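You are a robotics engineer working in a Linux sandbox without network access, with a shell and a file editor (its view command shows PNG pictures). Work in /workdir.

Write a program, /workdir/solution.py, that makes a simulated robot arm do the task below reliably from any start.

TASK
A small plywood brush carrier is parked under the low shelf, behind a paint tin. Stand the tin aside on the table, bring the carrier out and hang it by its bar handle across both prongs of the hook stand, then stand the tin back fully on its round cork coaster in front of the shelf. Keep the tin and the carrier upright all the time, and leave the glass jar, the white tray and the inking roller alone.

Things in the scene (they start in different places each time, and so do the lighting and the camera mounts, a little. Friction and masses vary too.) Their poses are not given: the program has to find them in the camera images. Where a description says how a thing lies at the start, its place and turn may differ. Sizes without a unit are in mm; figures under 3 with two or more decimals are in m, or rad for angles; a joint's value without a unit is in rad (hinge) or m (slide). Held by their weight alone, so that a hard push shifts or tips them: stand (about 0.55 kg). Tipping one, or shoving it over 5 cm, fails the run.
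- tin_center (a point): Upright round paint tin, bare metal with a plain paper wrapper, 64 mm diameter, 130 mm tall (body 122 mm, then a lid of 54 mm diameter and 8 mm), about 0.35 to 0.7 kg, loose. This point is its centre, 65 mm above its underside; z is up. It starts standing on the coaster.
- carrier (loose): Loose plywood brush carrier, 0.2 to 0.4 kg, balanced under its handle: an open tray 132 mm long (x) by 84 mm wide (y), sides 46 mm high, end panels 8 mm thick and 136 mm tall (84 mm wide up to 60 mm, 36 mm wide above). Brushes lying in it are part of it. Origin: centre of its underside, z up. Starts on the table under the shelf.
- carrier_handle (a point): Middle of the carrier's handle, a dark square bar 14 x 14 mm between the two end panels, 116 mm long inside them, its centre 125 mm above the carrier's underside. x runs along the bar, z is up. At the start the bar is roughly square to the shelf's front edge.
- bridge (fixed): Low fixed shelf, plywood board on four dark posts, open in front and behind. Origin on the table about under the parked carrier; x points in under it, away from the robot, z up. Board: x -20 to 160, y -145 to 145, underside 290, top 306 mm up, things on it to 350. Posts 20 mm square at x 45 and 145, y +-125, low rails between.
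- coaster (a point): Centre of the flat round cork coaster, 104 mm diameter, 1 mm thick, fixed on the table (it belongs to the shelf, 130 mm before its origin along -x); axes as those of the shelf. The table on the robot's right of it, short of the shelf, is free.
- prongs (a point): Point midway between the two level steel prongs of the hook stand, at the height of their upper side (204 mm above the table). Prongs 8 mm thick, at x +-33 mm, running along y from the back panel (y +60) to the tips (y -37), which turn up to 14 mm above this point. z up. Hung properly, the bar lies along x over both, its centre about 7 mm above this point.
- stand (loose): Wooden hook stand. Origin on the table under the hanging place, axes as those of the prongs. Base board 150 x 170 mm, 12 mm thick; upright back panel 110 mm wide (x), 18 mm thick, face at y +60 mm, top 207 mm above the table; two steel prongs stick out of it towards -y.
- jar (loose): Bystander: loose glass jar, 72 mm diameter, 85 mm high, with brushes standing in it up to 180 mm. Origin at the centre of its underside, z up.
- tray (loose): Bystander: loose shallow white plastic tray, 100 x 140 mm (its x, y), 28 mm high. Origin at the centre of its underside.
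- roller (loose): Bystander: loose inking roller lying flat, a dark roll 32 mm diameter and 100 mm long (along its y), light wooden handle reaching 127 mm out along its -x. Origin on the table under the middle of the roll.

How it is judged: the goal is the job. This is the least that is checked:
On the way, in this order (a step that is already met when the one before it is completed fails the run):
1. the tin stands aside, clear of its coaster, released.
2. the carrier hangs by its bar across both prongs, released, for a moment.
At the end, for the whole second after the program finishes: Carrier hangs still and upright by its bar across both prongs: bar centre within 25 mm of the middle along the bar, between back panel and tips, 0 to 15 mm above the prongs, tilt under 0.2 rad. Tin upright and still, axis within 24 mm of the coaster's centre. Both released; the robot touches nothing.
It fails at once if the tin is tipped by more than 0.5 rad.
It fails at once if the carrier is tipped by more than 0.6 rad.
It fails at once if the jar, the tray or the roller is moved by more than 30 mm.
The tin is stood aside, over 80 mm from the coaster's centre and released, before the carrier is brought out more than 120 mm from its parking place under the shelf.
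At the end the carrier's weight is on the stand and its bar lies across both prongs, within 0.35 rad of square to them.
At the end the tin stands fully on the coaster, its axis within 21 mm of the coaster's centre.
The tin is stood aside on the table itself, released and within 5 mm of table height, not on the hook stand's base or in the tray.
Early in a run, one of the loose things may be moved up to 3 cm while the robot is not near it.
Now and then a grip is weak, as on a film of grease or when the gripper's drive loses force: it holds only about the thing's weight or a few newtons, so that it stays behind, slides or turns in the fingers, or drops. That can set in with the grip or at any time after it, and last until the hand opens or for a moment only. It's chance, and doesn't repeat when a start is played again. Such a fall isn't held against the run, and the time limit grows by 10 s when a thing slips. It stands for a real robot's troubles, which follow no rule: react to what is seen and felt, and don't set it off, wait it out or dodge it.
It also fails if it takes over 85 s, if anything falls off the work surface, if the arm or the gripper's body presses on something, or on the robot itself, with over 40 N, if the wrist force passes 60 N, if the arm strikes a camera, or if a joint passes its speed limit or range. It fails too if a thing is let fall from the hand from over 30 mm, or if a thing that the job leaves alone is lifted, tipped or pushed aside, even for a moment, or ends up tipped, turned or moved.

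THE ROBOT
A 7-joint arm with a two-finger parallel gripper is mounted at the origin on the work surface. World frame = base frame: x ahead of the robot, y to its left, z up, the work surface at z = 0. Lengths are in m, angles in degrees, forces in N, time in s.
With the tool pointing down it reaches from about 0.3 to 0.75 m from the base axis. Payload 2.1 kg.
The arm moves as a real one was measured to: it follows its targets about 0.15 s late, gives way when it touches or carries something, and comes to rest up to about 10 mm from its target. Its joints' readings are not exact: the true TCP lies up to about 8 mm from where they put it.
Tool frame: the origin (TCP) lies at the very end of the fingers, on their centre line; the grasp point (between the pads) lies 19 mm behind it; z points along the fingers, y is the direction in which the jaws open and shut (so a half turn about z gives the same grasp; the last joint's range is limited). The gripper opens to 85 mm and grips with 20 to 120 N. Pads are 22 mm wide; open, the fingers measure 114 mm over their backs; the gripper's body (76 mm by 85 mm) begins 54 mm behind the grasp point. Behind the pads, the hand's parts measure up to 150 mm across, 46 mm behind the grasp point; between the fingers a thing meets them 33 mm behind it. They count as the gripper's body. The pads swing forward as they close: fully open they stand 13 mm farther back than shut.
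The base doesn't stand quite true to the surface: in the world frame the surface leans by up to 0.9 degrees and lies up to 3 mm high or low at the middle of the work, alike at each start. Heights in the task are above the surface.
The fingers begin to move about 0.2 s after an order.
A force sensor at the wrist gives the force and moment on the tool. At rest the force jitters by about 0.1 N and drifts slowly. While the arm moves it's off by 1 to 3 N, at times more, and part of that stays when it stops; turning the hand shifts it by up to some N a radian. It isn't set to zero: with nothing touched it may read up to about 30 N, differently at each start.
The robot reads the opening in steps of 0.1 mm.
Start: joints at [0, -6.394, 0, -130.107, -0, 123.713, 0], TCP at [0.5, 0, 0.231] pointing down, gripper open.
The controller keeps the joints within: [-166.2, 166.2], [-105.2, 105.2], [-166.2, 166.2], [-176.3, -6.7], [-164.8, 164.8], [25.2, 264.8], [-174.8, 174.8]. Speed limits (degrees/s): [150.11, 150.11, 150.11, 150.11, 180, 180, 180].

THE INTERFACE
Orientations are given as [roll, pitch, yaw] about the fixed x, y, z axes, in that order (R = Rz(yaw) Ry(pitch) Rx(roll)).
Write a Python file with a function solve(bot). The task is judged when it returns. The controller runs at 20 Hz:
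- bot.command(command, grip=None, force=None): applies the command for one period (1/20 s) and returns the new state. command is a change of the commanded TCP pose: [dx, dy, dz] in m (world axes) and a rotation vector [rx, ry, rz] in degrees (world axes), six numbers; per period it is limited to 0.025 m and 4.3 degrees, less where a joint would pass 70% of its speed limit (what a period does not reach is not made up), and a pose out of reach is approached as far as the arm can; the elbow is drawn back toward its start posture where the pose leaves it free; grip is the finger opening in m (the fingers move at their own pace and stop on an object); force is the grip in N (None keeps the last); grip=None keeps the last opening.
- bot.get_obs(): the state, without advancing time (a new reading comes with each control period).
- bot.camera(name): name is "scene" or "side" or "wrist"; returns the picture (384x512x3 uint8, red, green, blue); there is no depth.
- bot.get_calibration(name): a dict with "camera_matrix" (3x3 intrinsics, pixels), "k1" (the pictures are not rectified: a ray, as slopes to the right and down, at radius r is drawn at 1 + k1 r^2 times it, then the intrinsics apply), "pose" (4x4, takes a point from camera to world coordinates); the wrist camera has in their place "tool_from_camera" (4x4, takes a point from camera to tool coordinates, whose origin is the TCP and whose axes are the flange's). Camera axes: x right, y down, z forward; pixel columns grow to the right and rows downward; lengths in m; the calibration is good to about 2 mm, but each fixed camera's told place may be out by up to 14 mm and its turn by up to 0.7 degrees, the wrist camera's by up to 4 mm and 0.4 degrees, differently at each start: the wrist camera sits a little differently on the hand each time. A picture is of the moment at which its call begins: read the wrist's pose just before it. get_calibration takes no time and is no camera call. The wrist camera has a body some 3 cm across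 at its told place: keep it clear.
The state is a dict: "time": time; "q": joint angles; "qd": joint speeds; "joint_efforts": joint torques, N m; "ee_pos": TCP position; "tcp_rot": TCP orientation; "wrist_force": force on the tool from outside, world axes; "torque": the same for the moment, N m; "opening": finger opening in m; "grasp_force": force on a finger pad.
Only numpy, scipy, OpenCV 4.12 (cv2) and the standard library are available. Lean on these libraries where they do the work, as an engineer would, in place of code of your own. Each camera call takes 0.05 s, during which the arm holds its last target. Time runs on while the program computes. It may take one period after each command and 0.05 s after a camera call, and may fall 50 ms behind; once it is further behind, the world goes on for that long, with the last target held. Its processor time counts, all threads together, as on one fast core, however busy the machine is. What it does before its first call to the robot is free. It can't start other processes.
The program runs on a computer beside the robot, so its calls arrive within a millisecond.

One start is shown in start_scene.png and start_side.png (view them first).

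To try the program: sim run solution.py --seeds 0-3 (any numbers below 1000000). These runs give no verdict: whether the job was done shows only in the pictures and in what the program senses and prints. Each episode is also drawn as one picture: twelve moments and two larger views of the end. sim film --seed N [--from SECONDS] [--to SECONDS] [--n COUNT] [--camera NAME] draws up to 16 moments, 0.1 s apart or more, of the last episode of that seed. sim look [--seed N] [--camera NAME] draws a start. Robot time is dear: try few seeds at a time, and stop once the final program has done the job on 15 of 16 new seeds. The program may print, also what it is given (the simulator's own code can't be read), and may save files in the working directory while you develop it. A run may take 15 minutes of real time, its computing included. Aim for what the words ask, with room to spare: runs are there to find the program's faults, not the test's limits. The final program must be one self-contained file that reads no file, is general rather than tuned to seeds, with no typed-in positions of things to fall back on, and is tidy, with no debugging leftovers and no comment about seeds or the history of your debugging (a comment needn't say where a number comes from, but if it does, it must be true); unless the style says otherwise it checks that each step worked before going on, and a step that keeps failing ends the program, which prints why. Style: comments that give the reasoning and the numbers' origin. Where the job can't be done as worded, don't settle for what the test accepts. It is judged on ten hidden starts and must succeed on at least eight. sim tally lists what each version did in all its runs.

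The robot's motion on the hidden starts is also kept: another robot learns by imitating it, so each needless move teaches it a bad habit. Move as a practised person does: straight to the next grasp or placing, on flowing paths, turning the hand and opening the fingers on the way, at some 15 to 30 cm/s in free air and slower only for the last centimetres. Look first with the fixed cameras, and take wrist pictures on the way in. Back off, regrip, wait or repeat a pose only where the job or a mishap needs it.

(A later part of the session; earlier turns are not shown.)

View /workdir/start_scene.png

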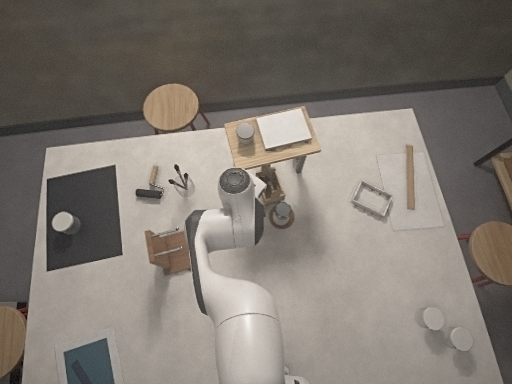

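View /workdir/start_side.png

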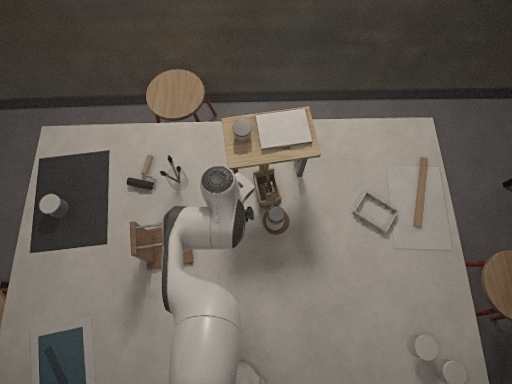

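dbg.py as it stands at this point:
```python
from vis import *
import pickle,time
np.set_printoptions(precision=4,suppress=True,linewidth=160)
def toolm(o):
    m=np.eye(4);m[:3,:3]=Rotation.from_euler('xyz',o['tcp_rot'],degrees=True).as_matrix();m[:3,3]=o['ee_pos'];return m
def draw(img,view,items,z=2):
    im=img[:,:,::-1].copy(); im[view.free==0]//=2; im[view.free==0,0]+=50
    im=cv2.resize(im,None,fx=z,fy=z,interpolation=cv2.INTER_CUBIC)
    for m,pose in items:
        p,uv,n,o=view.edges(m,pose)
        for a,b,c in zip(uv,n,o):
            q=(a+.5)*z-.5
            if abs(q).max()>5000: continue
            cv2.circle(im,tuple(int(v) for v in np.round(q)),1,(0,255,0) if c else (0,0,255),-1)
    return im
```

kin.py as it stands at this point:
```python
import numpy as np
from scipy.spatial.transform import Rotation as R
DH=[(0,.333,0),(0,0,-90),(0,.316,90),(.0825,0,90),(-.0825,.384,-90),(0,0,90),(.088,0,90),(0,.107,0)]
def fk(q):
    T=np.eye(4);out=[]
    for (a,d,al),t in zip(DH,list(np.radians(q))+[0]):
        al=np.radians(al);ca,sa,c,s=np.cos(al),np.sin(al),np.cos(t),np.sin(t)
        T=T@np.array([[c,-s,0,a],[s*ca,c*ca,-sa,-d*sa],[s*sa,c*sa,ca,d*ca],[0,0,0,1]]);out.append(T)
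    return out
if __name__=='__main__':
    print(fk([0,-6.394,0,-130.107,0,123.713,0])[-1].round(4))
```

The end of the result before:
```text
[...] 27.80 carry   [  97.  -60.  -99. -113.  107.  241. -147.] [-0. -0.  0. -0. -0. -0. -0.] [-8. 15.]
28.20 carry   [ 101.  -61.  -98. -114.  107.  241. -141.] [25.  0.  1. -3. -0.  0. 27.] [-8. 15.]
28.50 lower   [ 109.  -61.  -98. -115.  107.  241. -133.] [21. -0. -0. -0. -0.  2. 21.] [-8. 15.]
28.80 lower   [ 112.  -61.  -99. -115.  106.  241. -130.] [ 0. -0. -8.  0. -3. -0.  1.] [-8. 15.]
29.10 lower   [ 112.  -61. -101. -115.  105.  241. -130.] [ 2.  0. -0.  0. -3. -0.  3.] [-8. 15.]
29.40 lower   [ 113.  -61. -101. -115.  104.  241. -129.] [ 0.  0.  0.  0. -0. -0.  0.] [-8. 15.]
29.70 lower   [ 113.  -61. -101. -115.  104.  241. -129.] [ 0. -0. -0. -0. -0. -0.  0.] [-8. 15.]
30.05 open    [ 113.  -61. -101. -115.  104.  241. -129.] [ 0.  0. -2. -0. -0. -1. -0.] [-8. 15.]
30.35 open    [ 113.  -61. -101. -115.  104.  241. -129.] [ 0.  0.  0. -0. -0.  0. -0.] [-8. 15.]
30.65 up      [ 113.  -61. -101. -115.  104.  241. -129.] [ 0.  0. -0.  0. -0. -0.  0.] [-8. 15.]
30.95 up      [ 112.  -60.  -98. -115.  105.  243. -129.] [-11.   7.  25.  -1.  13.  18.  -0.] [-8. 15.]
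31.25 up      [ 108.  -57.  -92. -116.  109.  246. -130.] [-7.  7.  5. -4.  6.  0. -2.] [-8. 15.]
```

```bash
cd /workdir; cat > ksim.py <<'E'
from dbg import *
from kin import fk
Q0=np.array([0,-6.394,0,-130.107,0,123.713,0])
LO=np.array([-166.2,-105.2,-166.2,-176.3,-164.8,25.2,-174.8]);HI=np.array([166.2,105.2,166.2,-6.7,164.8,264.8,174.8])
VL=np.array([150.11]*4+[180]*3)
def tcp(q):
    F=fk(q);T=F[-1].copy();T[:3,3]+=T[:3,2]*.1737
    J=np.array([np.r_[np.cross(f[:3,2],T[:3,3]-f[:3,3]),f[:3,2]] for f in F[:7]]).T
    return T,J
def step(q,p,r,k=.05,lam=.01,it=3):
    qs=q.copy()
    for i in range(it):
        T,J=tcp(q);e=np.r_[p-T[:3,3],Rotation.from_matrix(r@T[:3,:3].T).as_rotvec()]
        Jp=J.T@np.linalg.inv(J@J.T+lam**2*np.eye(6))
        dq=np.degrees(Jp@e)
        if i==0: dq+=k*(np.eye(7)-np.linalg.pinv(J)@J)@(Q0-q)
        q=np.clip(q+dq,LO,HI)
    s=np.abs((q-qs)/VL/.05).max()
    return qs+(q-qs)*min(1,.7/s),s
trot=lambda h:Rotation.from_euler("ZYX", (h[3], -h[4], np.pi)).as_matrix()
if __name__=='__main__':
    R=pickle.load(open('d/r1194550.pkl','rb'));L=R['log']
    for k in (.02,.03,.05,.08,.1,.15):
        q=Q0.copy();Q=[]
        for o in L: q,_=step(q,o['sent'],trot(o['ref']),k);Q.append(q)
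        Q=np.array(Q);M=np.array([o['q'] for o in L]);E=Q[:-3]-M[3:]
        print(k,np.abs(E[:140]).mean(0).round(1),np.abs(E[140:]).mean(0).round(1))
E
python3 ksim.py
```

```text
0.02 [2.9 1.  2.6 0.6 2.1 1.2 1.8] [56.8 41.5 51.9 16.  47.6 43.9 63.7]
0.03 [2.5 1.  2.3 0.6 1.9 1.2 1.8] [58.8 42.3 53.8 16.2 48.6 44.7 65.3]
0.05 [2.1 1.  1.9 0.6 1.8 1.3 1.7] [61.2 43.  56.2 16.5 50.1 45.4 67.3]
0.08 [1.9 1.  1.7 0.6 1.7 1.3 1.6] [62.8 43.3 57.9 16.7 51.3 45.7 68.7]
0.1 [1.8 1.  1.7 0.6 1.6 1.3 1.5] [63.2 43.5 58.3 16.8 51.6 45.9 69.1]
0.15 [1.8 1.  1.6 0.6 1.6 1.3 1.5] [63.7 43.7 58.9 16.9 52.  46.1 69.6]
```

```bash
cd /workdir; cat > k2.py <<'E'
from ksim import *
from scipy.ndimage import gaussian_filter1d as g
R=pickle.load(open('d/r1194550.pkl','rb'));L=R['log']
t=np.array([o['time'] for o in L]);M=np.array([o['q'] for o in L])
tt=np.arange(t[0],t[-1],.05);M=np.array([np.interp(tt,t,m) for m in M.T]).T
V=g(M,4,axis=0,order=1)/.05
A=[];b=[]
for q,v in zip(M,V):
    n=np.linalg.svd(tcp(q)[1])[2][-1];n*=np.sign(n[0]);A.append(n*(Q0-q));b.append(n@v)
A=np.array(A);b=np.array(b)
x=np.linalg.lstsq(A,b,rcond=None)[0];print(x,np.std(A@x-b),np.std(b))
for cols in ([2,4],[2],[0,2,4],[1,2,3,4,5],[2,4,6]):
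    x=np.linalg.lstsq(A[:,cols],b,rcond=None)[0];print(cols,x,np.std(A[:,cols]@x-b))
for i in range(0,len(b),15): print(round(tt[i],1),b[i].round(1),A[i].round(1))
E
python3 k2.py
```

```text
[ 0.0873  0.7596  0.3224  4.4948  0.8946  0.5269 -0.3911] 5.908851869631341 11.423821846186401
[2, 4] [-0.0346  0.1625] 9.556053678937225
[2] [0.0769] 11.153658601356232
[0, 2, 4] [ 0.3448 -0.4173  0.2843] 7.785925611957395
[1, 2, 3, 4, 5] [0.958  0.4787 3.8117 0.4544 0.2808] 6.096065295828946
[2, 4, 6] [ 0.216  -0.4432  0.6767] 8.036548294255919
0.5 0.1 [ 0.  0.  0. -0.  0.  0.  0.]
1.3 -0.7 [ 3.4 -0.  -3.8 -0.   0.  -0.   0.4]
2.0 0.0 [ 4.2 -0.  -3.9  0.  -0.6  0.1 -0.8]
2.8 -2.3 [ 4.7 -0.1 -3.1  0.1 -1.1  0.3 -1.4]
3.5 -1.9 [ 5.5 -0.1 -2.4  0.1 -1.2  0.3 -1.4]
4.3 -0.8 [ 6.1 -0.  -1.8  0.1 -1.2  0.3 -1.4]
5.0 -1.6 [ 6.4 -0.  -1.7  0.  -0.8  0.2 -0.9]
5.8 -1.3 [12.7 -0.1 -3.8  0.1 -1.7  0.4 -2.6]
6.5 -3.4 [15.4 -0.1 -3.   0.2 -4.4  1.1 -6.1]
7.3 -3.0 [17.  -0.1 -1.6  0.2 -4.5  1.1 -6.3]
8.0 -2.7 [17.9 -0.1 -0.6  0.2 -4.9  1.2 -6.7]
8.8 1.1 [17.3  0.   0.5 -0.2  2.8 -0.7  3.7]
9.5 1.4 [ 7.5  0.   5.2  0.  -1.2  0.5 -0.8]
10.3 13.0 [ 6.7  0.1  4.7 -0.1  3.4  3.5  6.6]
11.0 21.3 [-3.6 -0.5 -7.   0.8 27.4  9.8 41.6]
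11.8 13.1 [ -9.   -1.5 -11.7   0.8  23.5  10.7  37.7]
12.5 7.2 [-11.6  -2.3 -14.7   0.8  19.7  11.4  34.6]
13.3 6.8 [-13.1  -2.8 -16.4   0.7  14.8  12.   30.2]
14.0 1.4 [-13.5  -2.9 -17.1   0.5   4.1  12.5  19.3]
14.8 -3.5 [-24.3  -0.9 -23.8  -0.4  44.5   4.4  55.3]
15.5 -1.7 [-15.9  -0.1 -15.5   0.5 -79.6  -1.1 -91.4]
16.3 46.4 [-27.9  -0.4 -10.8  -0.5  82.3  -5.8  83.8]
17.0 14.6 [-42.   -2.1 -18.7  -0.8  66.8 -16.1  58.9]
17.8 7.1 [-52.9  -2.  -23.   -0.8  58.7 -17.4  46.4]
18.5 -13.4 [-76.5   0.2 -36.3  -0.1  22.4  -4.3  16.8]
19.3 -26.6 [-66.8  -0.2 -29.8   0.1  -9.5   1.9  -6.8]
20.0 -18.5 [-59.2  -0.1 -21.1   0.1  -7.1   1.8  -4.7]
20.8 -13.8 [-53.4  -0.1 -15.1   0.1  -7.1   1.8  -4.7]
21.5 -1.0 [-52.3  -0.  -10.6  -0.2  20.   -5.8  14.1]
22.3 9.7 [-46.4  -1.8 -17.2  -0.9  49.9 -14.6  42.6]
23.0 9.0 [-30.2  -8.1 -12.4  -1.2  70.5 -26.6  68.3]
23.8 7.1 [ -1.6 -17.6  18.7   0.3  69.5 -40.9  64.1]
24.5 -9.7 [-12.4  24.9 -36.3  -1.1 -61.3  47.6 -46.8]
25.3 -3.3 [-14.8  27.4 -38.1  -1.  -57.2  50.8 -37.9]
26.0 -2.1 [-14.6  28.9 -37.9  -1.  -55.6  52.3 -34.3]
26.8 -1.7 [-14.1  29.5 -37.6  -1.  -55.1  53.2 -33.1]
27.5 -1.8 [-11.5  30.3 -36.2  -1.  -54.5  55.4 -31.9]
28.3 -3.5 [-11.1  31.  -34.6  -0.9 -54.2  56.  -30.7]
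29.0 0.1 [-15.3  30.8 -36.7  -0.8 -52.5  56.9 -26. ]
29.8 0.1 [-15.9  30.8 -37.1  -0.8 -51.8  57.2 -24.7]
30.5 -0.7 [-16.3  30.8 -37.3  -0.8 -51.8  57.1 -24.6]
31.3 1.2 [ -4.7  29.8 -30.   -0.9 -54.9  58.6 -31.6]
```

```bash
cd /workdir; cat > k3.py <<'E'
from ksim import *
import sys
np.set_printoptions(precision=0)
def step2(q,p,r,W,k,lam=.01):
    qs=q.copy()
    for i in range(3):
        T,J=tcp(q);e=np.r_[p-T[:3,3],Rotation.from_matrix(r@T[:3,:3].T).as_rotvec()]
        Jp=J.T@np.linalg.inv(J@J.T+lam**2*np.eye(6));dq=np.degrees(Jp@e)
        if i==0: dq+=k*(np.eye(7)-np.linalg.pinv(J)@J)@(W*(Q0-q))
        q=np.clip(q+dq,LO,HI)
    s=np.abs((q-qs)/VL/.05).max()
    return qs+(q-qs)*min(1,.7/s),s
def hand(p,yaw,tilt,depth):
    h=np.r_[p,yaw,tilt]; h[:3]+=trot(h)[:,2]*depth; return h
LAY=[(668,-214,-17,.577,.3,5),(670,-50,1,.478,.315,11),(637,-220,-2,.51,.264,21),(680,-191,-14,.515,.283,9),(650,-175,-1,.414,.392,18),(690,-135,-14,.404,.328,14),(636,-62,7,.407,.319,11),(623,-78,-11,.396,.348,11),(636,-138,7,.468,.277,12),(628,-146,-21,.44,.315,20),(640,-230,7,.39,.26,5),(690,-50,-21,.39,.39,5),(720,-220,0,.39,.26,23)]
if __name__=='__main__':
  T,C=float(sys.argv[1])*DEG,float(sys.argv[2])*DEG
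  for W,k in ((np.eye(7)[2],.05),(np.ones(7),.05)):
    for l in LAY:
        sh=np.array([l[0]*MM,l[1]*MM,0,l[2]*DEG,0,0]);st=np.array([l[3],l[4],0,l[5]*DEG,0,0])
        az=lambda p:np.arctan2(p[1],p[0])
        tin=lambda p,d,z=0:hand(p+(0,0,.103+z),az(p),T,d)
        a,b=point(sh,-.13),point(sh,-.16,-.13)
        car=lambda f,x,y,z,d:hand(point(f,x,y,z),f[3],C,d)
        way=[tin(a,-.06),tin(a,.02),tin(b,.02,.02),tin(b,-.06),car(sh,0,0,.125,-.08),car(sh,0,0,.125,.013),car(sh,-.11,0,.145,.013),car(st,0,-.12,.243,.013),car(st,0,0,.21,.013),car(st,0,0,.21,-.06),tin(b,-.06),tin(b,.02),tin(a,.02),tin(a,-.06)]
        h=np.array([.5,0,.231,0,0]);q=Q0.copy();Q=[];S=[];K=[]
        for w in way:
            d=w-h;n=int(max(np.linalg.norm(d[:3])/.011,np.abs(d[3:]).max()/(2*DEG)))+1
            for i in range(n):
                h=h+d/n;q,s=step2(q,h[:3],trot(h),W,k);Q.append(q);S.append(s)
            K.append(q)
        Q=np.array(Q);K=np.array(K)
        print(l,'s %.2f@%d'%(max(S),np.argmax(S)),'q5',K[[0,3,5,7,8,10,13],4],'q6',K[[0,3,5,8],5],'q4min %.0f q3 %.0f q1 %.0f'%(Q[:,3].min(),abs(Q[:,2]).max(),abs(Q[:,0]).max()))
    print()
E
python3 k3.py 45 50; python3 k3.py 45 42 | head -14
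```

```text
(668, -214, -17, 0.577, 0.3, 5) s 0.52@22 q5 [ 0. -0. -0. 60. 79. -3. -2.] q6 [213. 214. 210. 214.] q4min -171 q3 28 q1 41
(670, -50, 1, 0.478, 0.315, 11) s 0.56@22 q5 [  0.  -0. -12.  45.  70.  -2.  -1.] q6 [215. 215. 213. 218.] q4min -174 q3 27 q1 40
(637, -220, -2, 0.51, 0.264, 21) s 0.60@125 q5 [  0.  -0. -43. -30.  26.  -5.  -1.] q6 [215. 212. 212. 210.] q4min -176 q3 25 q1 46
(680, -191, -14, 0.515, 0.283, 9) s 0.51@22 q5 [ 0. -0. -3. 37. 66. -4. -2.] q6 [213. 214. 210. 216.] q4min -173 q3 28 q1 36
(650, -175, -1, 0.414, 0.392, 18) s 0.55@22 q5 [  0.  -0. -35.  53.  75.  -6.  -1.] q6 [215. 213. 212. 224.] q4min -176 q3 44 q1 42
(690, -135, -14, 0.404, 0.328, 14) s 0.52@22 q5 [ 0. -0.  9. 47. 73. -3. -2.] q6 [213. 215. 210. 221.] q4min -176 q3 36 q1 42
(636, -62, 7, 0.407, 0.319, 11) s 0.81@123 q5 [ -0.  -0. -30.  40.  60.  -1.   0.] q6 [217. 216. 216. 197.] q4min -176 q3 97 q1 34
(623, -78, -11, 0.396, 0.348, 11) s 0.87@186 q5 [-0.  1. 11. 70. 82. 12.  2.] q6 [218. 219. 218. 224.] q4min -176 q3 54 q1 52
(636, -138, 7, 0.468, 0.277, 12) s 0.63@125 q5 [  0.  -0. -47.  10.  63.  -4.  -0.] q6 [216. 213. 214. 219.] q4min -176 q3 56 q1 39
(628, -146, -21, 0.44, 0.315, 20) s 0.99@186 q5 [-0.  1. 21.  8. 53. 12.  1.] q6 [217. 219. 216. 215.] q4min -176 q3 58 q1 38
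(640, -230, 7, 0.39, 0.26, 5) s 2.56@201 q5 [  1.  -1. -72. -15.  -9. -34. -52.] q6 [214. 209. 210. 191.] q4min -176 q3 120 q1 166
(690, -50, -21, 0.39, 0.39, 5) s 0.53@22 q5 [ 0.  0. 47. 90. 95.  2. -2.] q6 [213. 217. 212. 230.] q4min -176 q3 35 q1 62
(720, -220, 0, 0.39, 0.26, 23) s 1.37@18 q5 [ -7.  -8. -55. -42.   3.   5.   4.] q6 [209. 207. 202. 210.] q4min -176 q3 55 q1 48

(668, -214, -17, 0.577, 0.3, 5) s 0.52@22 q5 [ 0. -1. -5. 59. 79. -2. -1.] q6 [213. 214. 210. 213.] q4min -171 q3 17 q1 40
(670, -50, 1, 0.478, 0.315, 11) s 0.56@22 q5 [  0.  -1. -13.  44.  71.  -1.  -0.] q6 [215. 215. 213. 219.] q4min -175 q3 31 q1 31
(637, -220, -2, 0.51, 0.264, 21) s 0.61@125 q5 [  0.  -3. -45. -30.  26.  -4.  -1.] q6 [215. 212. 213. 210.] q4min -176 q3 22 q1 39
(680, -191, -14, 0.515, 0.283, 9) s 0.51@22 q5 [ 0. -2. -7. 37. 66. -2. -1.] q6 [213. 214. 210. 216.] q4min -174 q3 24 q1 31
(650, -175, -1, 0.414, 0.392, 18) s 0.55@22 q5 [  0.  -2. -37.  51.  75.  -3.  -1.] q6 [215. 213. 213. 225.] q4min -176 q3 53 q1 33
(690, -135, -14, 0.404, 0.328, 14) s 0.60@125 q5 [ 0. -1.  5. 41. 73. -1. -1.] q6 [213. 215. 210. 225.] q4min -176 q3 62 q1 22
(636, -62, 7, 0.407, 0.319, 11) s 0.67@119 q5 [ -0.  -0. -30.  36.  38.  -0.   0.] q6 [217. 216. 216. 195.] q4min -176 q3 90 q1 31
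(623, -78, -11, 0.396, 0.348, 11) s 0.64@22 q5 [-0.  2.  8. 67. 81.  5.  1.] q6 [218. 219. 218. 228.] q4min -176 q3 47 q1 32
(636, -138, 7, 0.468, 0.277, 12) s 0.58@22 q5 [  0.  -2. -48.  14.  62.  -2.  -0.] q6 [216. 213. 215. 218.] q4min -176 q3 50 q1 36
(628, -146, -21, 0.44, 0.315, 20) s 0.60@22 q5 [-0.  2. 17.  8. 53.  4.  0.] q6 [217. 219. 216. 215.] q4min -176 q3 41 q1 22
(640, -230, 7, 0.39, 0.26, 5) s 0.64@17 q5 [  0.  -4. -72.  12.  21.  -7.  -2.] q6 [214. 209. 214. 192.] q4min -176 q3 77 q1 46
(690, -50, -21, 0.39, 0.39, 5) s 0.53@22 q5 [ 0.  0. 43. 90. 92.  1. -0.] q6 [213. 217. 209. 233.] q4min -176 q3 34 q1 46
(720, -220, 0, 0.39, 0.26, 23) s 1.32@18 q5 [ -8.  -6. -46. -35.  17. -11.  -3.] q6 [209. 207. 200. 210.] q4min -176 q3 48 q1 52

(668, -214, -17, 0.577, 0.3, 5) s 1.32@114 q5 [  0.  -0.  -0. 123. 114.  -4.  -2.] q6 [213. 214. 197. 210.] q4min -170 q3 32 q1 39
(670, -50, 1, 0.478, 0.315, 11) s 0.95@110 q5 [  0.  -0. -23.  45.  35.   0.   0.] q6 [215. 215. 200. 185.] q4min -175 q3 94 q1 49
(637, -220, -2, 0.51, 0.264, 21) s 10.88@141 q5 [   0.   -0.  -71. -125. -159. -165. -144.] q6 [215. 212. 198. 192.] q4min -167 q3 166 q1 166
(680, -191, -14, 0.515, 0.283, 9) s 1.79@116 q5 [ 0. -0. -5. 53. 40. -1.  0.] q6 [213. 214. 196. 186.] q4min -173 q3 101 q1 60
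(650, -175, -1, 0.414, 0.392, 18) s 3.04@67 q5 [  0.  -0. -60.  -4.  -6.   7.   2.] q6 [215. 213. 200. 184.] q4min -176 q3 85 q1 69
(690, -135, -14, 0.404, 0.328, 14) s 0.58@135 q5 [ 0. -0. 19. 44. 36. -1. -0.] q6 [213. 215. 196. 184.] q4min -176 q3 80 q1 25
(636, -62, 7, 0.407, 0.319, 11) s 1.23@67 q5 [ -0.  -0. -48.  -3.  -4.   2.  -1.] q6 [217. 216. 204. 183.] q4min -176 q3 70 q1 66
(623, -78, -11, 0.396, 0.348, 11) s 0.82@170 q5 [-0.  1. 19. 63. 53.  7.  1.] q6 [218. 219. 204. 176.] q4min -176 q3 88 q1 28
(636, -138, 7, 0.468, 0.277, 12) s 1.58@136 q5 [  0.  -0. -71. -40. -30.   7.   0.] q6 [216. 213. 202. 189.] q4min -176 q3 69 q1 69
(628, -146, -21, 0.44, 0.315, 20) s 1.01@129 q5 [-0.  1. 38. 21. 27.  7.  0.] q6 [217. 219. 203. 191.] q4min -176 q3 75 q1 29
(640, -230, 7, 0.39, 0.26, 5) s 2.48@207 q5 [   1.   -1. -115. -108. -110. -165. -165.] q6 [214. 209. 204. 207.] q4min -168 q3 68 q1 72
(690, -50, -21, 0.39, 0.39, 5) s 1.66@69 q5 [  0.   0.  87. 112. 110.   2.  -2.] q6 [213. 217. 199. 225.] q4min -176 q3 37 q1 58
(720, -220, 0, 0.39, 0.26, 23) s 4.80@143 q5 [ -7.  -8. -58. -93. -61.   8.   5.] q6 [209. 207. 182. 197.] q4min -176 q3 52 q1 78
```

```bash
cd /workdir; cat > k4.py <<'E'
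from k3 import *
np.set_printoptions(precision=1)
R=pickle.load(open('d/r1194550.pkl','rb'));L=R['log']
for W in ([0,1,1,1,1,1,0],):
  for lam in (.01,.05):
    for k in (.02,.03,.04,.05,.08):
        q=Q0.copy();Q=[];S=[]
        for o in L: q,s=step2(q,o['sent'],trot(o['ref']),np.array(W),k,lam);Q.append(q);S.append(s)
        Q=np.array(Q);M=np.array([o['q'] for o in L]);E=Q[:-3]-M[3:]
        print(lam,k,np.abs(E[:140]).mean(0),np.abs(E[140:380]).mean(0),np.abs(E[380:]).mean(0),max(S))
E
python3 k4.py
```

```text
0.01 0.02 [0.8 1.  0.7 0.6 1.5 1.3 1.4] [37.2 14.9 38.1  7.4 27.4 12.7 32.3] [ 25.4  48.   28.1  27.9 124.   76.2 137.5] 6.0882771280926455
0.01 0.03 [0.5 1.  0.5 0.6 1.2 1.3 1.2] [37.8 15.7 38.6  7.5 27.9 13.6 33. ] [ 26.9  47.   25.8  27.6 126.3  77.3 139. ] 6.103389673467846
0.01 0.04 [1.2 1.  1.3 0.5 0.9 1.3 1. ] [37.3 17.  38.2  7.6 28.4 14.9 34.2] [ 87.9  65.6  74.6  28.7  85.1  74.7 109.2] 6.107056673036819
0.01 0.05 [1.8 1.  1.9 0.5 0.8 1.3 0.9] [37.3 17.8 38.3  7.8 29.2 15.7 35.6] [ 90.5  65.8  76.9  28.7  85.4  74.8 109.5] 6.1070368234275625
0.01 0.08 [3.  1.  3.  0.5 0.7 1.4 0.7] [38.  18.6 39.4  8.1 31.  16.4 38.1] [ 95.2  66.   81.3  28.7  86.5  74.9 110.3] 6.103206182467227
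0.05 0.02 [0.8 1.  0.7 0.6 1.5 1.3 1.4] [37.  14.6 37.5  7.3 27.2 12.5 32. ] [ 25.3  48.   28.1  28.  123.9  76.2 137.4] 1.4281453529659605
0.05 0.03 [0.5 1.  0.5 0.6 1.2 1.3 1.2] [36.5 16.4 37.2  7.5 27.7 14.3 33. ] [ 27.   47.2  25.9  27.7 125.7  77.2 138.6] 1.6396433471980005
0.05 0.04 [1.2 1.  1.3 0.5 0.9 1.3 1. ] [36.5 17.5 37.4  7.7 28.4 15.4 34.3] [ 87.6  65.6  74.4  28.7  84.9  74.7 109.1] 1.3676238016613347
0.05 0.05 [1.8 1.  1.9 0.5 0.8 1.3 0.9] [36.8 18.  37.9  7.9 29.2 16.  35.5] [ 90.3  65.8  76.8  28.7  85.4  74.8 109.5] 1.3531378483020198
0.05 0.08 [3.  1.  3.  0.5 0.7 1.4 0.6] [37.8 18.6 39.1  8.2 30.9 16.6 37.9] [ 95.2  66.   81.3  28.7  86.5  74.9 110.3] 1.351768560560468
```

```bash
cd /workdir; cat > k4.py <<'E'
from k3 import *
np.set_printoptions(precision=1)
R=pickle.load(open('d/r1194550.pkl','rb'));L=R['log']
M=np.array([o['q'] for o in L])
for lam in (.01,.03,.05):
  for it in (0,):
    for k in (.025,.03,.035):
        q=Q0.copy();Q=[];S=[];p0,r0=L[0]['sent'],trot(L[0]['ref'])
        for o in L:
            T=tcp(q)[0];r1=trot(o['ref'])
            q,s=step2(q,T[:3,3]+o['sent']-p0,r1@r0.T@T[:3,:3],np.array([0,1,1,1,1,1,0]),k,lam);Q.append(q);S.append(s);p0,r0=o['sent'],r1
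        Q=np.array(Q);E=Q[:-3]-M[3:]
        print(lam,k,np.abs(E[:140]).mean(0),np.abs(E[140:380]).mean(0),np.abs(E[380:]).mean(0),max(S))
        if lam==.03 and k==.03: K=Q
for i in range(140,230,4): print(round(L[i]['time'],2),K[i],M[i+3])
E
python3 k4.py
```

```text
0.01 0.025 [0.4 1.  0.3 0.6 1.2 1.3 1.2] [2.3 1.4 2.3 0.8 1.5 0.9 1.5] [1.1 2.  0.9 0.8 1.  1.9 1. ] 1.4522766222890764
0.01 0.03 [0.5 1.  0.5 0.6 1.1 1.3 1.1] [1.2 1.4 1.2 0.8 1.5 0.9 1.7] [0.9 2.2 0.9 0.8 1.3 2.  1.1] 1.439121052296048
0.01 0.035 [0.8 1.  0.9 0.6 1.  1.3 1. ] [1.2 1.5 1.  0.8 1.9 1.1 2.3] [0.8 2.3 0.9 0.8 1.5 2.1 1.2] 1.429335342763411
0.03 0.025 [0.4 1.  0.3 0.6 1.2 1.3 1.2] [3.2 1.8 3.4 1.6 4.3 2.1 4.2] [1.4 1.5 1.2 0.9 1.  1.9 1.9] 1.2999246511082558
0.03 0.03 [0.5 1.  0.5 0.6 1.1 1.3 1.1] [2.7 1.9 2.8 1.5 4.6 2.1 4.6] [1.2 1.6 1.2 0.9 1.3 2.  2. ] 1.2917025431150277
0.03 0.035 [0.8 1.  0.9 0.6 1.  1.3 1. ] [2.5 1.9 2.3 1.5 4.8 2.1 4.9] [1.  1.7 1.3 0.9 1.5 2.1 2.2] 1.2854332788547822
0.05 0.025 [0.4 1.  0.3 0.6 1.2 1.3 1.2] [54.9  8.1 49.5 12.8 89.  16.9 87.7] [101.9  51.   83.   26.6 108.6  78.4 127.2] 0.9769970719571306
0.05 0.03 [0.5 1.  0.5 0.6 1.1 1.3 1.1] [54.2  8.  48.6 13.2 90.9 16.8 89.3] [102.6  51.2  83.5  26.7 108.6  78.1 126.9] 0.9755648148439601
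0.05 0.035 [0.8 1.  0.9 0.6 1.  1.3 1. ] [53.7  7.9 47.8 13.4 92.5 16.7 90.6] [103.3  51.3  84.1  26.7 108.6  77.9 126.8] 0.9742300470845827
8.05 [ -26.3    5.3   -1.1 -144.9   18.2  163.5  -36.6] [ -26.3    6.8   -0.8 -144.2   19.3  164.2  -37.3]
8.25 [ -26.6   -1.3   -1.9 -146.2   14.3  158.3  -33.6] [ -27.2    0.2   -0.8 -144.5   16.1  159.4  -35.3]
8.5 [ -25.3   -5.5   -0.9 -147.7   16.6  159.3  -33.2] [ -26.1   -5.     0.3 -146.8   17.1  158.6  -34.4]
8.75 [ -19.9   -4.4    0.7 -149.    27.8  169.1  -37.6] [ -20.6   -4.7    2.3 -148.6   27.6  167.7  -36.5]
9.05 [ -12.3   -1.3    2.6 -147.4   47.7  180.1  -47.5] [ -14.    -2.6    3.8 -148.3   45.6  177.4  -45.8]
9.25 [  -9.2    1.7    6.  -142.    72.9  185.4  -66.7] [ -10.9   -0.3    6.2 -144.3   69.2  182.2  -64. ]
9.45 [  -9.1    2.9    7.8 -138.5   85.3  186.8  -77.7] [ -10.5    1.6    7.6 -140.3   85.1  183.7  -78.6]
9.65 [  -8.8    2.9    7.6 -138.5   85.3  186.8  -77.7] [ -10.5    2.3    7.6 -139.5   86.7  183.9  -80.4]
9.95 [  -8.8    4.6    7.5 -136.3   89.7  186.9  -82.3] [ -10.2    3.7    7.4 -137.2   94.4  183.9  -88. ]
10.2 [  -6.9    9.6    5.  -130.   101.1  186.8  -94.4] [  -7.1    8.8    3.4 -131.4  106.6  183.9 -100.9]
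10.45 [  -1.3   14.3   -1.6 -124.9  108.7  185.5 -101.9] [  -1.3   14.2   -3.1 -126.3  112.5  183.4 -106.5]
10.7 [   3.7   18.7   -7.5 -121.1  112.   183.6 -104.3] [   3.2   18.    -8.2 -123.3  114.1  181.7 -107.3]
10.9 [   6.6   20.2  -10.8 -120.3  111.8  182.4 -103.3] [   6.7   20.3  -12.1 -121.8  114.2  180.7 -107.3]
11.1 [   8.8   20.3  -13.  -120.6  111.   181.8 -101.9] [   9.5   20.5  -14.8 -121.7  114.2  180.3 -106.8]
11.3 [  10.6   20.6  -14.3 -120.5  109.5  181.8  -99.7] [  11.6   20.6  -16.7 -121.7  114.2  180.  -105.6]
11.5 [  12.3   21.3  -15.1 -120.   107.9  182.1  -96.9] [  13.8   21.   -17.8 -121.4  113.4  180.  -103.4]
11.7 [  13.7   21.8  -16.1 -119.8  106.7  182.   -95. ] [  15.9   21.9  -19.4 -121.   112.1  179.9 -101.1]
11.95 [  14.9   22.   -17.4 -119.8  106.1  181.6  -94.1] [  16.9   22.2  -20.5 -120.9  111.7  179.7 -100.3]
12.15 [  16.    22.1  -18.5 -120.   105.9  181.3  -93.6] [  18.    22.4  -21.7 -120.9  111.5  179.3  -99.8]
12.35 [  17.    22.2  -19.5 -120.1  105.7  181.   -93.1] [  18.9   22.6  -22.7 -120.9  111.4  179.1  -99.2]
12.55 [  17.8   22.3  -20.4 -120.2  105.5  180.7  -92.8] [  19.8   22.8  -23.6 -120.9  111.2  178.8  -98.7]
12.75 [  18.4   22.4  -21.1 -120.3  105.4  180.4  -92.4] [  20.6   23.   -24.5 -120.9  111.1  178.5  -98.3]
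13.0 [  19.    22.3  -21.6 -120.4  104.9  180.3  -91.9] [  21.    23.1  -24.9 -121.   110.6  178.5  -97.7]
```

```bash
cd /workdir; cat > k5.py <<'E'
from k3 import *
from multiprocessing import Pool
W=np.array([0,1,1,1,1,1,0])
az=lambda p:np.arctan2(p[1],p[0])
def run(l,T,C,pull=.09,dy=0,verbose=False,T2=None,dy2=None):
    T*=DEG;C*=DEG;dy*=DEG;T2=T if T2 is None else T2*DEG;dy2=dy if dy2 is None else dy2*DEG
    sh=np.array([l[0]*MM,l[1]*MM,0,l[2]*DEG,0,0]);st=np.array([l[3],l[4],0,l[5]*DEG,0,0])
    tin=lambda p,d,z=0,T=T,dy=dy:hand(p+(0,0,.103+z),az(p)+dy,T,d)
    a,b=point(sh,-.13),point(sh,-.14,-.13)
    car=lambda f,x,y,z,d:hand(point(f,x,y,z),f[3],C,d)
    up=lambda h,z:h+(0,0,z,0,0)
    way=[(up(tin(a,0),.055),.22,0),(tin(a,.02),.1,15),(tin(b,.02,.02),.18,20),(up(tin(b,0),.055),.2,0),(car(sh,0,0,.125,-.06),.2,0),(car(sh,0,0,.125,.013),.1,15),(car(sh,-pull,0,.145,.013),.18,0),(car(st,0,-.12,.243,.013),.22,0),(car(st,0,0,.21,.013),.08,20),(up(car(st,0,0,.21,-.01),.03),.15,0),(up(tin(b,0,0,T2,dy2),.055),.25,0),(tin(b,.02,0,T2,dy2),.1,15),(tin(a,.02,0,T2,dy2),.18,20),(up(tin(a,0,0,T2,dy2),.055),.15,0)]
    h=np.array([.5,0,.231,0,0]);q=Q0.copy();Q=[];S=[];K=[];SS=[]
    for w,v,dw in way:
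        d=w-h;n=int(max(np.linalg.norm(d[:3])/(v*.05),np.abs(d[3:]).max()/(2*DEG)))+1;S=[]
        for i in range(n+dw):
            if i<n:h=h+d/n
            q,s=step2(q,h[:3],trot(h),W,.03);Q.append(q);S.append(s)
        K.append(q);SS.append(max(S))
        if verbose: print(q,'%.2f'%max(S),(fk(q)[5][:3,3]*1000))
    Q=np.array(Q)
    return max(SS),np.argmax(SS),Q[:,3].min(),abs(Q[:,2]).max(),abs(Q[:,4]).max(),np.abs(np.diff(Q,axis=0)).sum()
if __name__=='__main__':
    import itertools
    P=Pool(4)
    for T,C in itertools.product((0,15,30,38,45),(36,42,48,54)):
        r=np.array(P.starmap(run,[(l,T,C) for l in LAY]))
        print(T,C,'s',' '.join('%.1f@%d'%tuple(x[:2]) for x in r),'q4',np.sort(r[:,2])[[0,3,6]],'q3',np.sort(r[:,3])[[6,-3,-1]],'q5',np.sort(r[:,4])[[6,-1]],'trav',np.median(r[:,5]).round())
    run(LAY[8],38,48,verbose=True)
E
OMP_NUM_THREADS=1 python3 k5.py
```

```text
0 36 s 3.9@7 4.5@7 1.5@4 10.9@7 2.6@7 6.7@7 2.3@4 3.2@7 1.8@4 4.6@7 0.7@4 1.0@4 0.9@7 q4 [-169. -167. -157.] q3 [ 70. 166. 166.] q5 [ 80. 165.] trav 1424.0
0 42 s 2.1@7 3.5@4 4.5@8 1.3@7 4.3@4 1.2@7 5.0@4 8.6@4 3.1@4 6.4@4 2.2@7 2.7@4 12.2@10 q4 [-176. -162. -155.] q3 [ 79. 102. 166.] q5 [144. 165.] trav 1509.0
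0 48 s 0.5@10 4.3@4 5.5@4 0.7@10 7.9@4 1.5@10 6.5@4 10.6@4 4.1@4 8.6@4 3.8@10 4.1@4 14.4@11 q4 [-175. -163. -161.] q3 [ 91. 101. 166.] q5 [165. 165.] trav 1615.0
0 54 s 0.6@10 5.0@4 7.6@4 1.3@10 9.5@4 2.8@10 7.5@4 10.7@4 5.0@4 9.2@4 4.1@10 5.1@4 1.1@4 q4 [-176. -165. -162.] q3 [ 57.  95. 102.] q5 [165. 165.] trav 1666.0
15 36 s 3.9@7 4.6@7 1.3@9 10.9@7 2.6@7 6.7@7 1.3@4 2.4@4 0.7@4 1.3@4 0.5@4 0.6@4 0.8@7 q4 [-170. -165. -160.] q3 [ 69. 125. 166.] q5 [ 84. 165.] trav 1350.0
15 42 s 2.1@7 3.1@4 4.5@8 1.3@7 4.0@4 1.1@7 4.6@4 8.2@4 2.7@4 5.6@4 2.0@7 2.3@4 3.2@8 q4 [-176. -166. -158.] q3 [ 79. 102. 166.] q5 [133. 165.] trav 1483.0
15 48 s 0.5@10 5.4@4 7.9@4 0.9@10 9.5@4 3.0@10 7.6@4 14.2@4 5.0@4 9.0@4 4.1@10 5.1@4 1.3@4 q4 [-175. -166. -161.] q3 [ 96. 110. 166.] q5 [165. 165.] trav 1604.0
15 54 s 0.7@10 6.2@4 10.2@4 1.6@10 11.0@4 4.7@10 9.2@4 12.0@5 6.7@4 9.6@4 6.5@4 6.5@4 1.3@4 q4 [-176. -170. -164.] q3 [ 68.  98. 132.] q5 [165. 165.] trav 1643.0
30 36 s 3.9@7 3.9@7 5.2@13 10.8@7 6.2@13 8.9@7 0.7@4 8.7@5 0.7@4 6.7@4 2.2@13 2.2@11 0.7@7 q4 [-173. -168. -164.] q3 [145. 166. 166.] q5 [ 86. 135.] trav 1750.0
30 42 s 2.2@7 1.1@4 3.2@9 1.6@7 5.3@13 1.0@7 6.1@13 1.1@4 7.9@13 7.5@4 2.7@7 4.3@4 3.2@8 q4 [-176. -173. -162.] q3 [ 86. 166. 166.] q5 [107. 165.] trav 1695.0
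30 48 s 1.0@10 3.5@4 3.4@4 3.3@10 3.5@4 12.1@10 8.4@4 5.6@11 4.8@4 3.1@10 10.6@10 8.3@4 4.5@10 q4 [-176. -169. -167.] q3 [ 99. 150. 166.] q5 [130. 165.] trav 1748.0
30 54 s 4.6@10 7.5@13 4.2@4 6.5@10 12.5@10 7.4@10 14.6@4 6.3@11 5.9@4 6.4@13 2.3@4 15.6@4 11.0@10 q4 [-176. -171. -169.] q3 [ 94. 152. 166.] q5 [136. 165.] trav 1734.0
38 36 s 3.9@7 3.7@11 1.0@4 10.8@7 2.6@7 5.0@7 5.3@4 7.4@4 2.2@4 6.0@4 1.0@4 8.2@4 0.7@7 q4 [-172. -166. -162.] q3 [119. 166. 166.] q5 [127. 165.] trav 1702.0
38 42 s 2.3@7 0.6@7 4.9@9 1.8@7 0.8@0 0.6@0 0.6@4 1.0@7 2.6@7 0.6@9 5.6@8 1.2@4 3.2@8 q4 [-176. -176. -172.] q3 [ 82.  96. 166.] q5 [ 75. 139.] trav 1433.0
38 48 s 0.9@0 0.8@10 0.8@0 1.5@0 0.8@0 0.6@0 0.5@4 0.5@11 0.7@4 0.5@0 3.9@7 0.8@10 0.6@0 q4 [-176. -175. -171.] q3 [ 48.  92. 166.] q5 [ 81. 111.] trav 1297.0
38 54 s 0.9@0 0.8@10 0.8@0 1.5@0 0.8@0 0.8@10 0.7@10 0.5@11 0.7@0 0.5@0 0.7@4 0.7@11 0.6@0 q4 [-176. -174. -170.] q3 [44. 59. 75.] q5 [73. 99.] trav 1291.0
45 36 s 3.9@7 2.4@10 2.2@4 10.8@7 2.0@7 4.9@7 5.5@4 5.8@4 4.7@4 6.4@4 1.1@4 9.0@4 4.0@0 q4 [-174. -168. -166.] q3 [124. 157. 166.] q5 [135. 164.] trav 1721.0
45 42 s 2.3@7 0.6@7 3.2@7 2.0@7 0.8@4 0.5@0 0.6@4 1.9@7 1.9@4 0.6@9 3.4@8 3.1@4 4.0@0 q4 [-176. -176. -174.] q3 [ 83. 166. 166.] q5 [ 84. 165.] trav 1433.0
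45 48 s 0.5@0 0.5@7 0.5@0 0.5@0 0.5@0 0.5@0 0.5@0 0.6@0 0.5@0 0.5@0 1.1@4 0.5@10 4.0@0 q4 [-176. -176. -176.] q3 [40. 85. 94.] q5 [ 81. 109.] trav 1261.0
45 54 s 0.5@0 0.5@0 0.5@0 0.5@0 0.5@0 0.5@0 0.5@0 0.6@0 0.5@0 0.5@0 0.4@0 0.5@0 4.0@0 q4 [-176. -176. -173.] q3 [36. 59. 77.] q5 [73. 99.] trav 1240.0
[ -23.   -2.    6. -161.   -2.  196.    1.] 0.68 [275. -85. 325.]
[ -20.   14.    4. -157.    2.  209.   -2.] 0.15 [288. -84. 254.]
[ -29.   15.   -1. -147.   -1.  201.    1.] 0.11 [ 311. -173.  274.]
[ -28.    5.   -1. -150.   -0.  194.    0.] 0.23 [ 301. -167.  325.]
[ -54.   17.   22. -141.  -58.  208.   21.] 0.68 [ 334. -207.  292.]
[ -47.   29.   23. -134.  -39.  207.    4.] 0.15 [ 381. -175.  239.]
[ -59.   19.   26. -148.  -48.  212.    7.] 0.19 [ 293. -191.  259.]
[ -23.  -17.   39. -165.  -15.  200.   24.] 0.21 [253.  72. 362.]
[ -46.  -25.   83. -159.    1.  199.   34.] 0.22 [236. 178. 335.]
[ -22.  -27.   60. -161.   -0.  190.   32.] 0.49 [218. 176. 379.]
[ -45.    5.   19. -150.   14.  194.  -12.] 0.24 [ 311. -151.  326.]
[ -36.   19.    9. -146.    8.  204.   -8.] 0.12 [ 319. -162.  255.]
[ -24.   14.    8. -157.    4.  209.   -4.] 0.11 [289. -81. 254.]
[ -25.   -2.    7. -161.   -2.  196.    2.] 0.22 [275. -86. 325.]
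```

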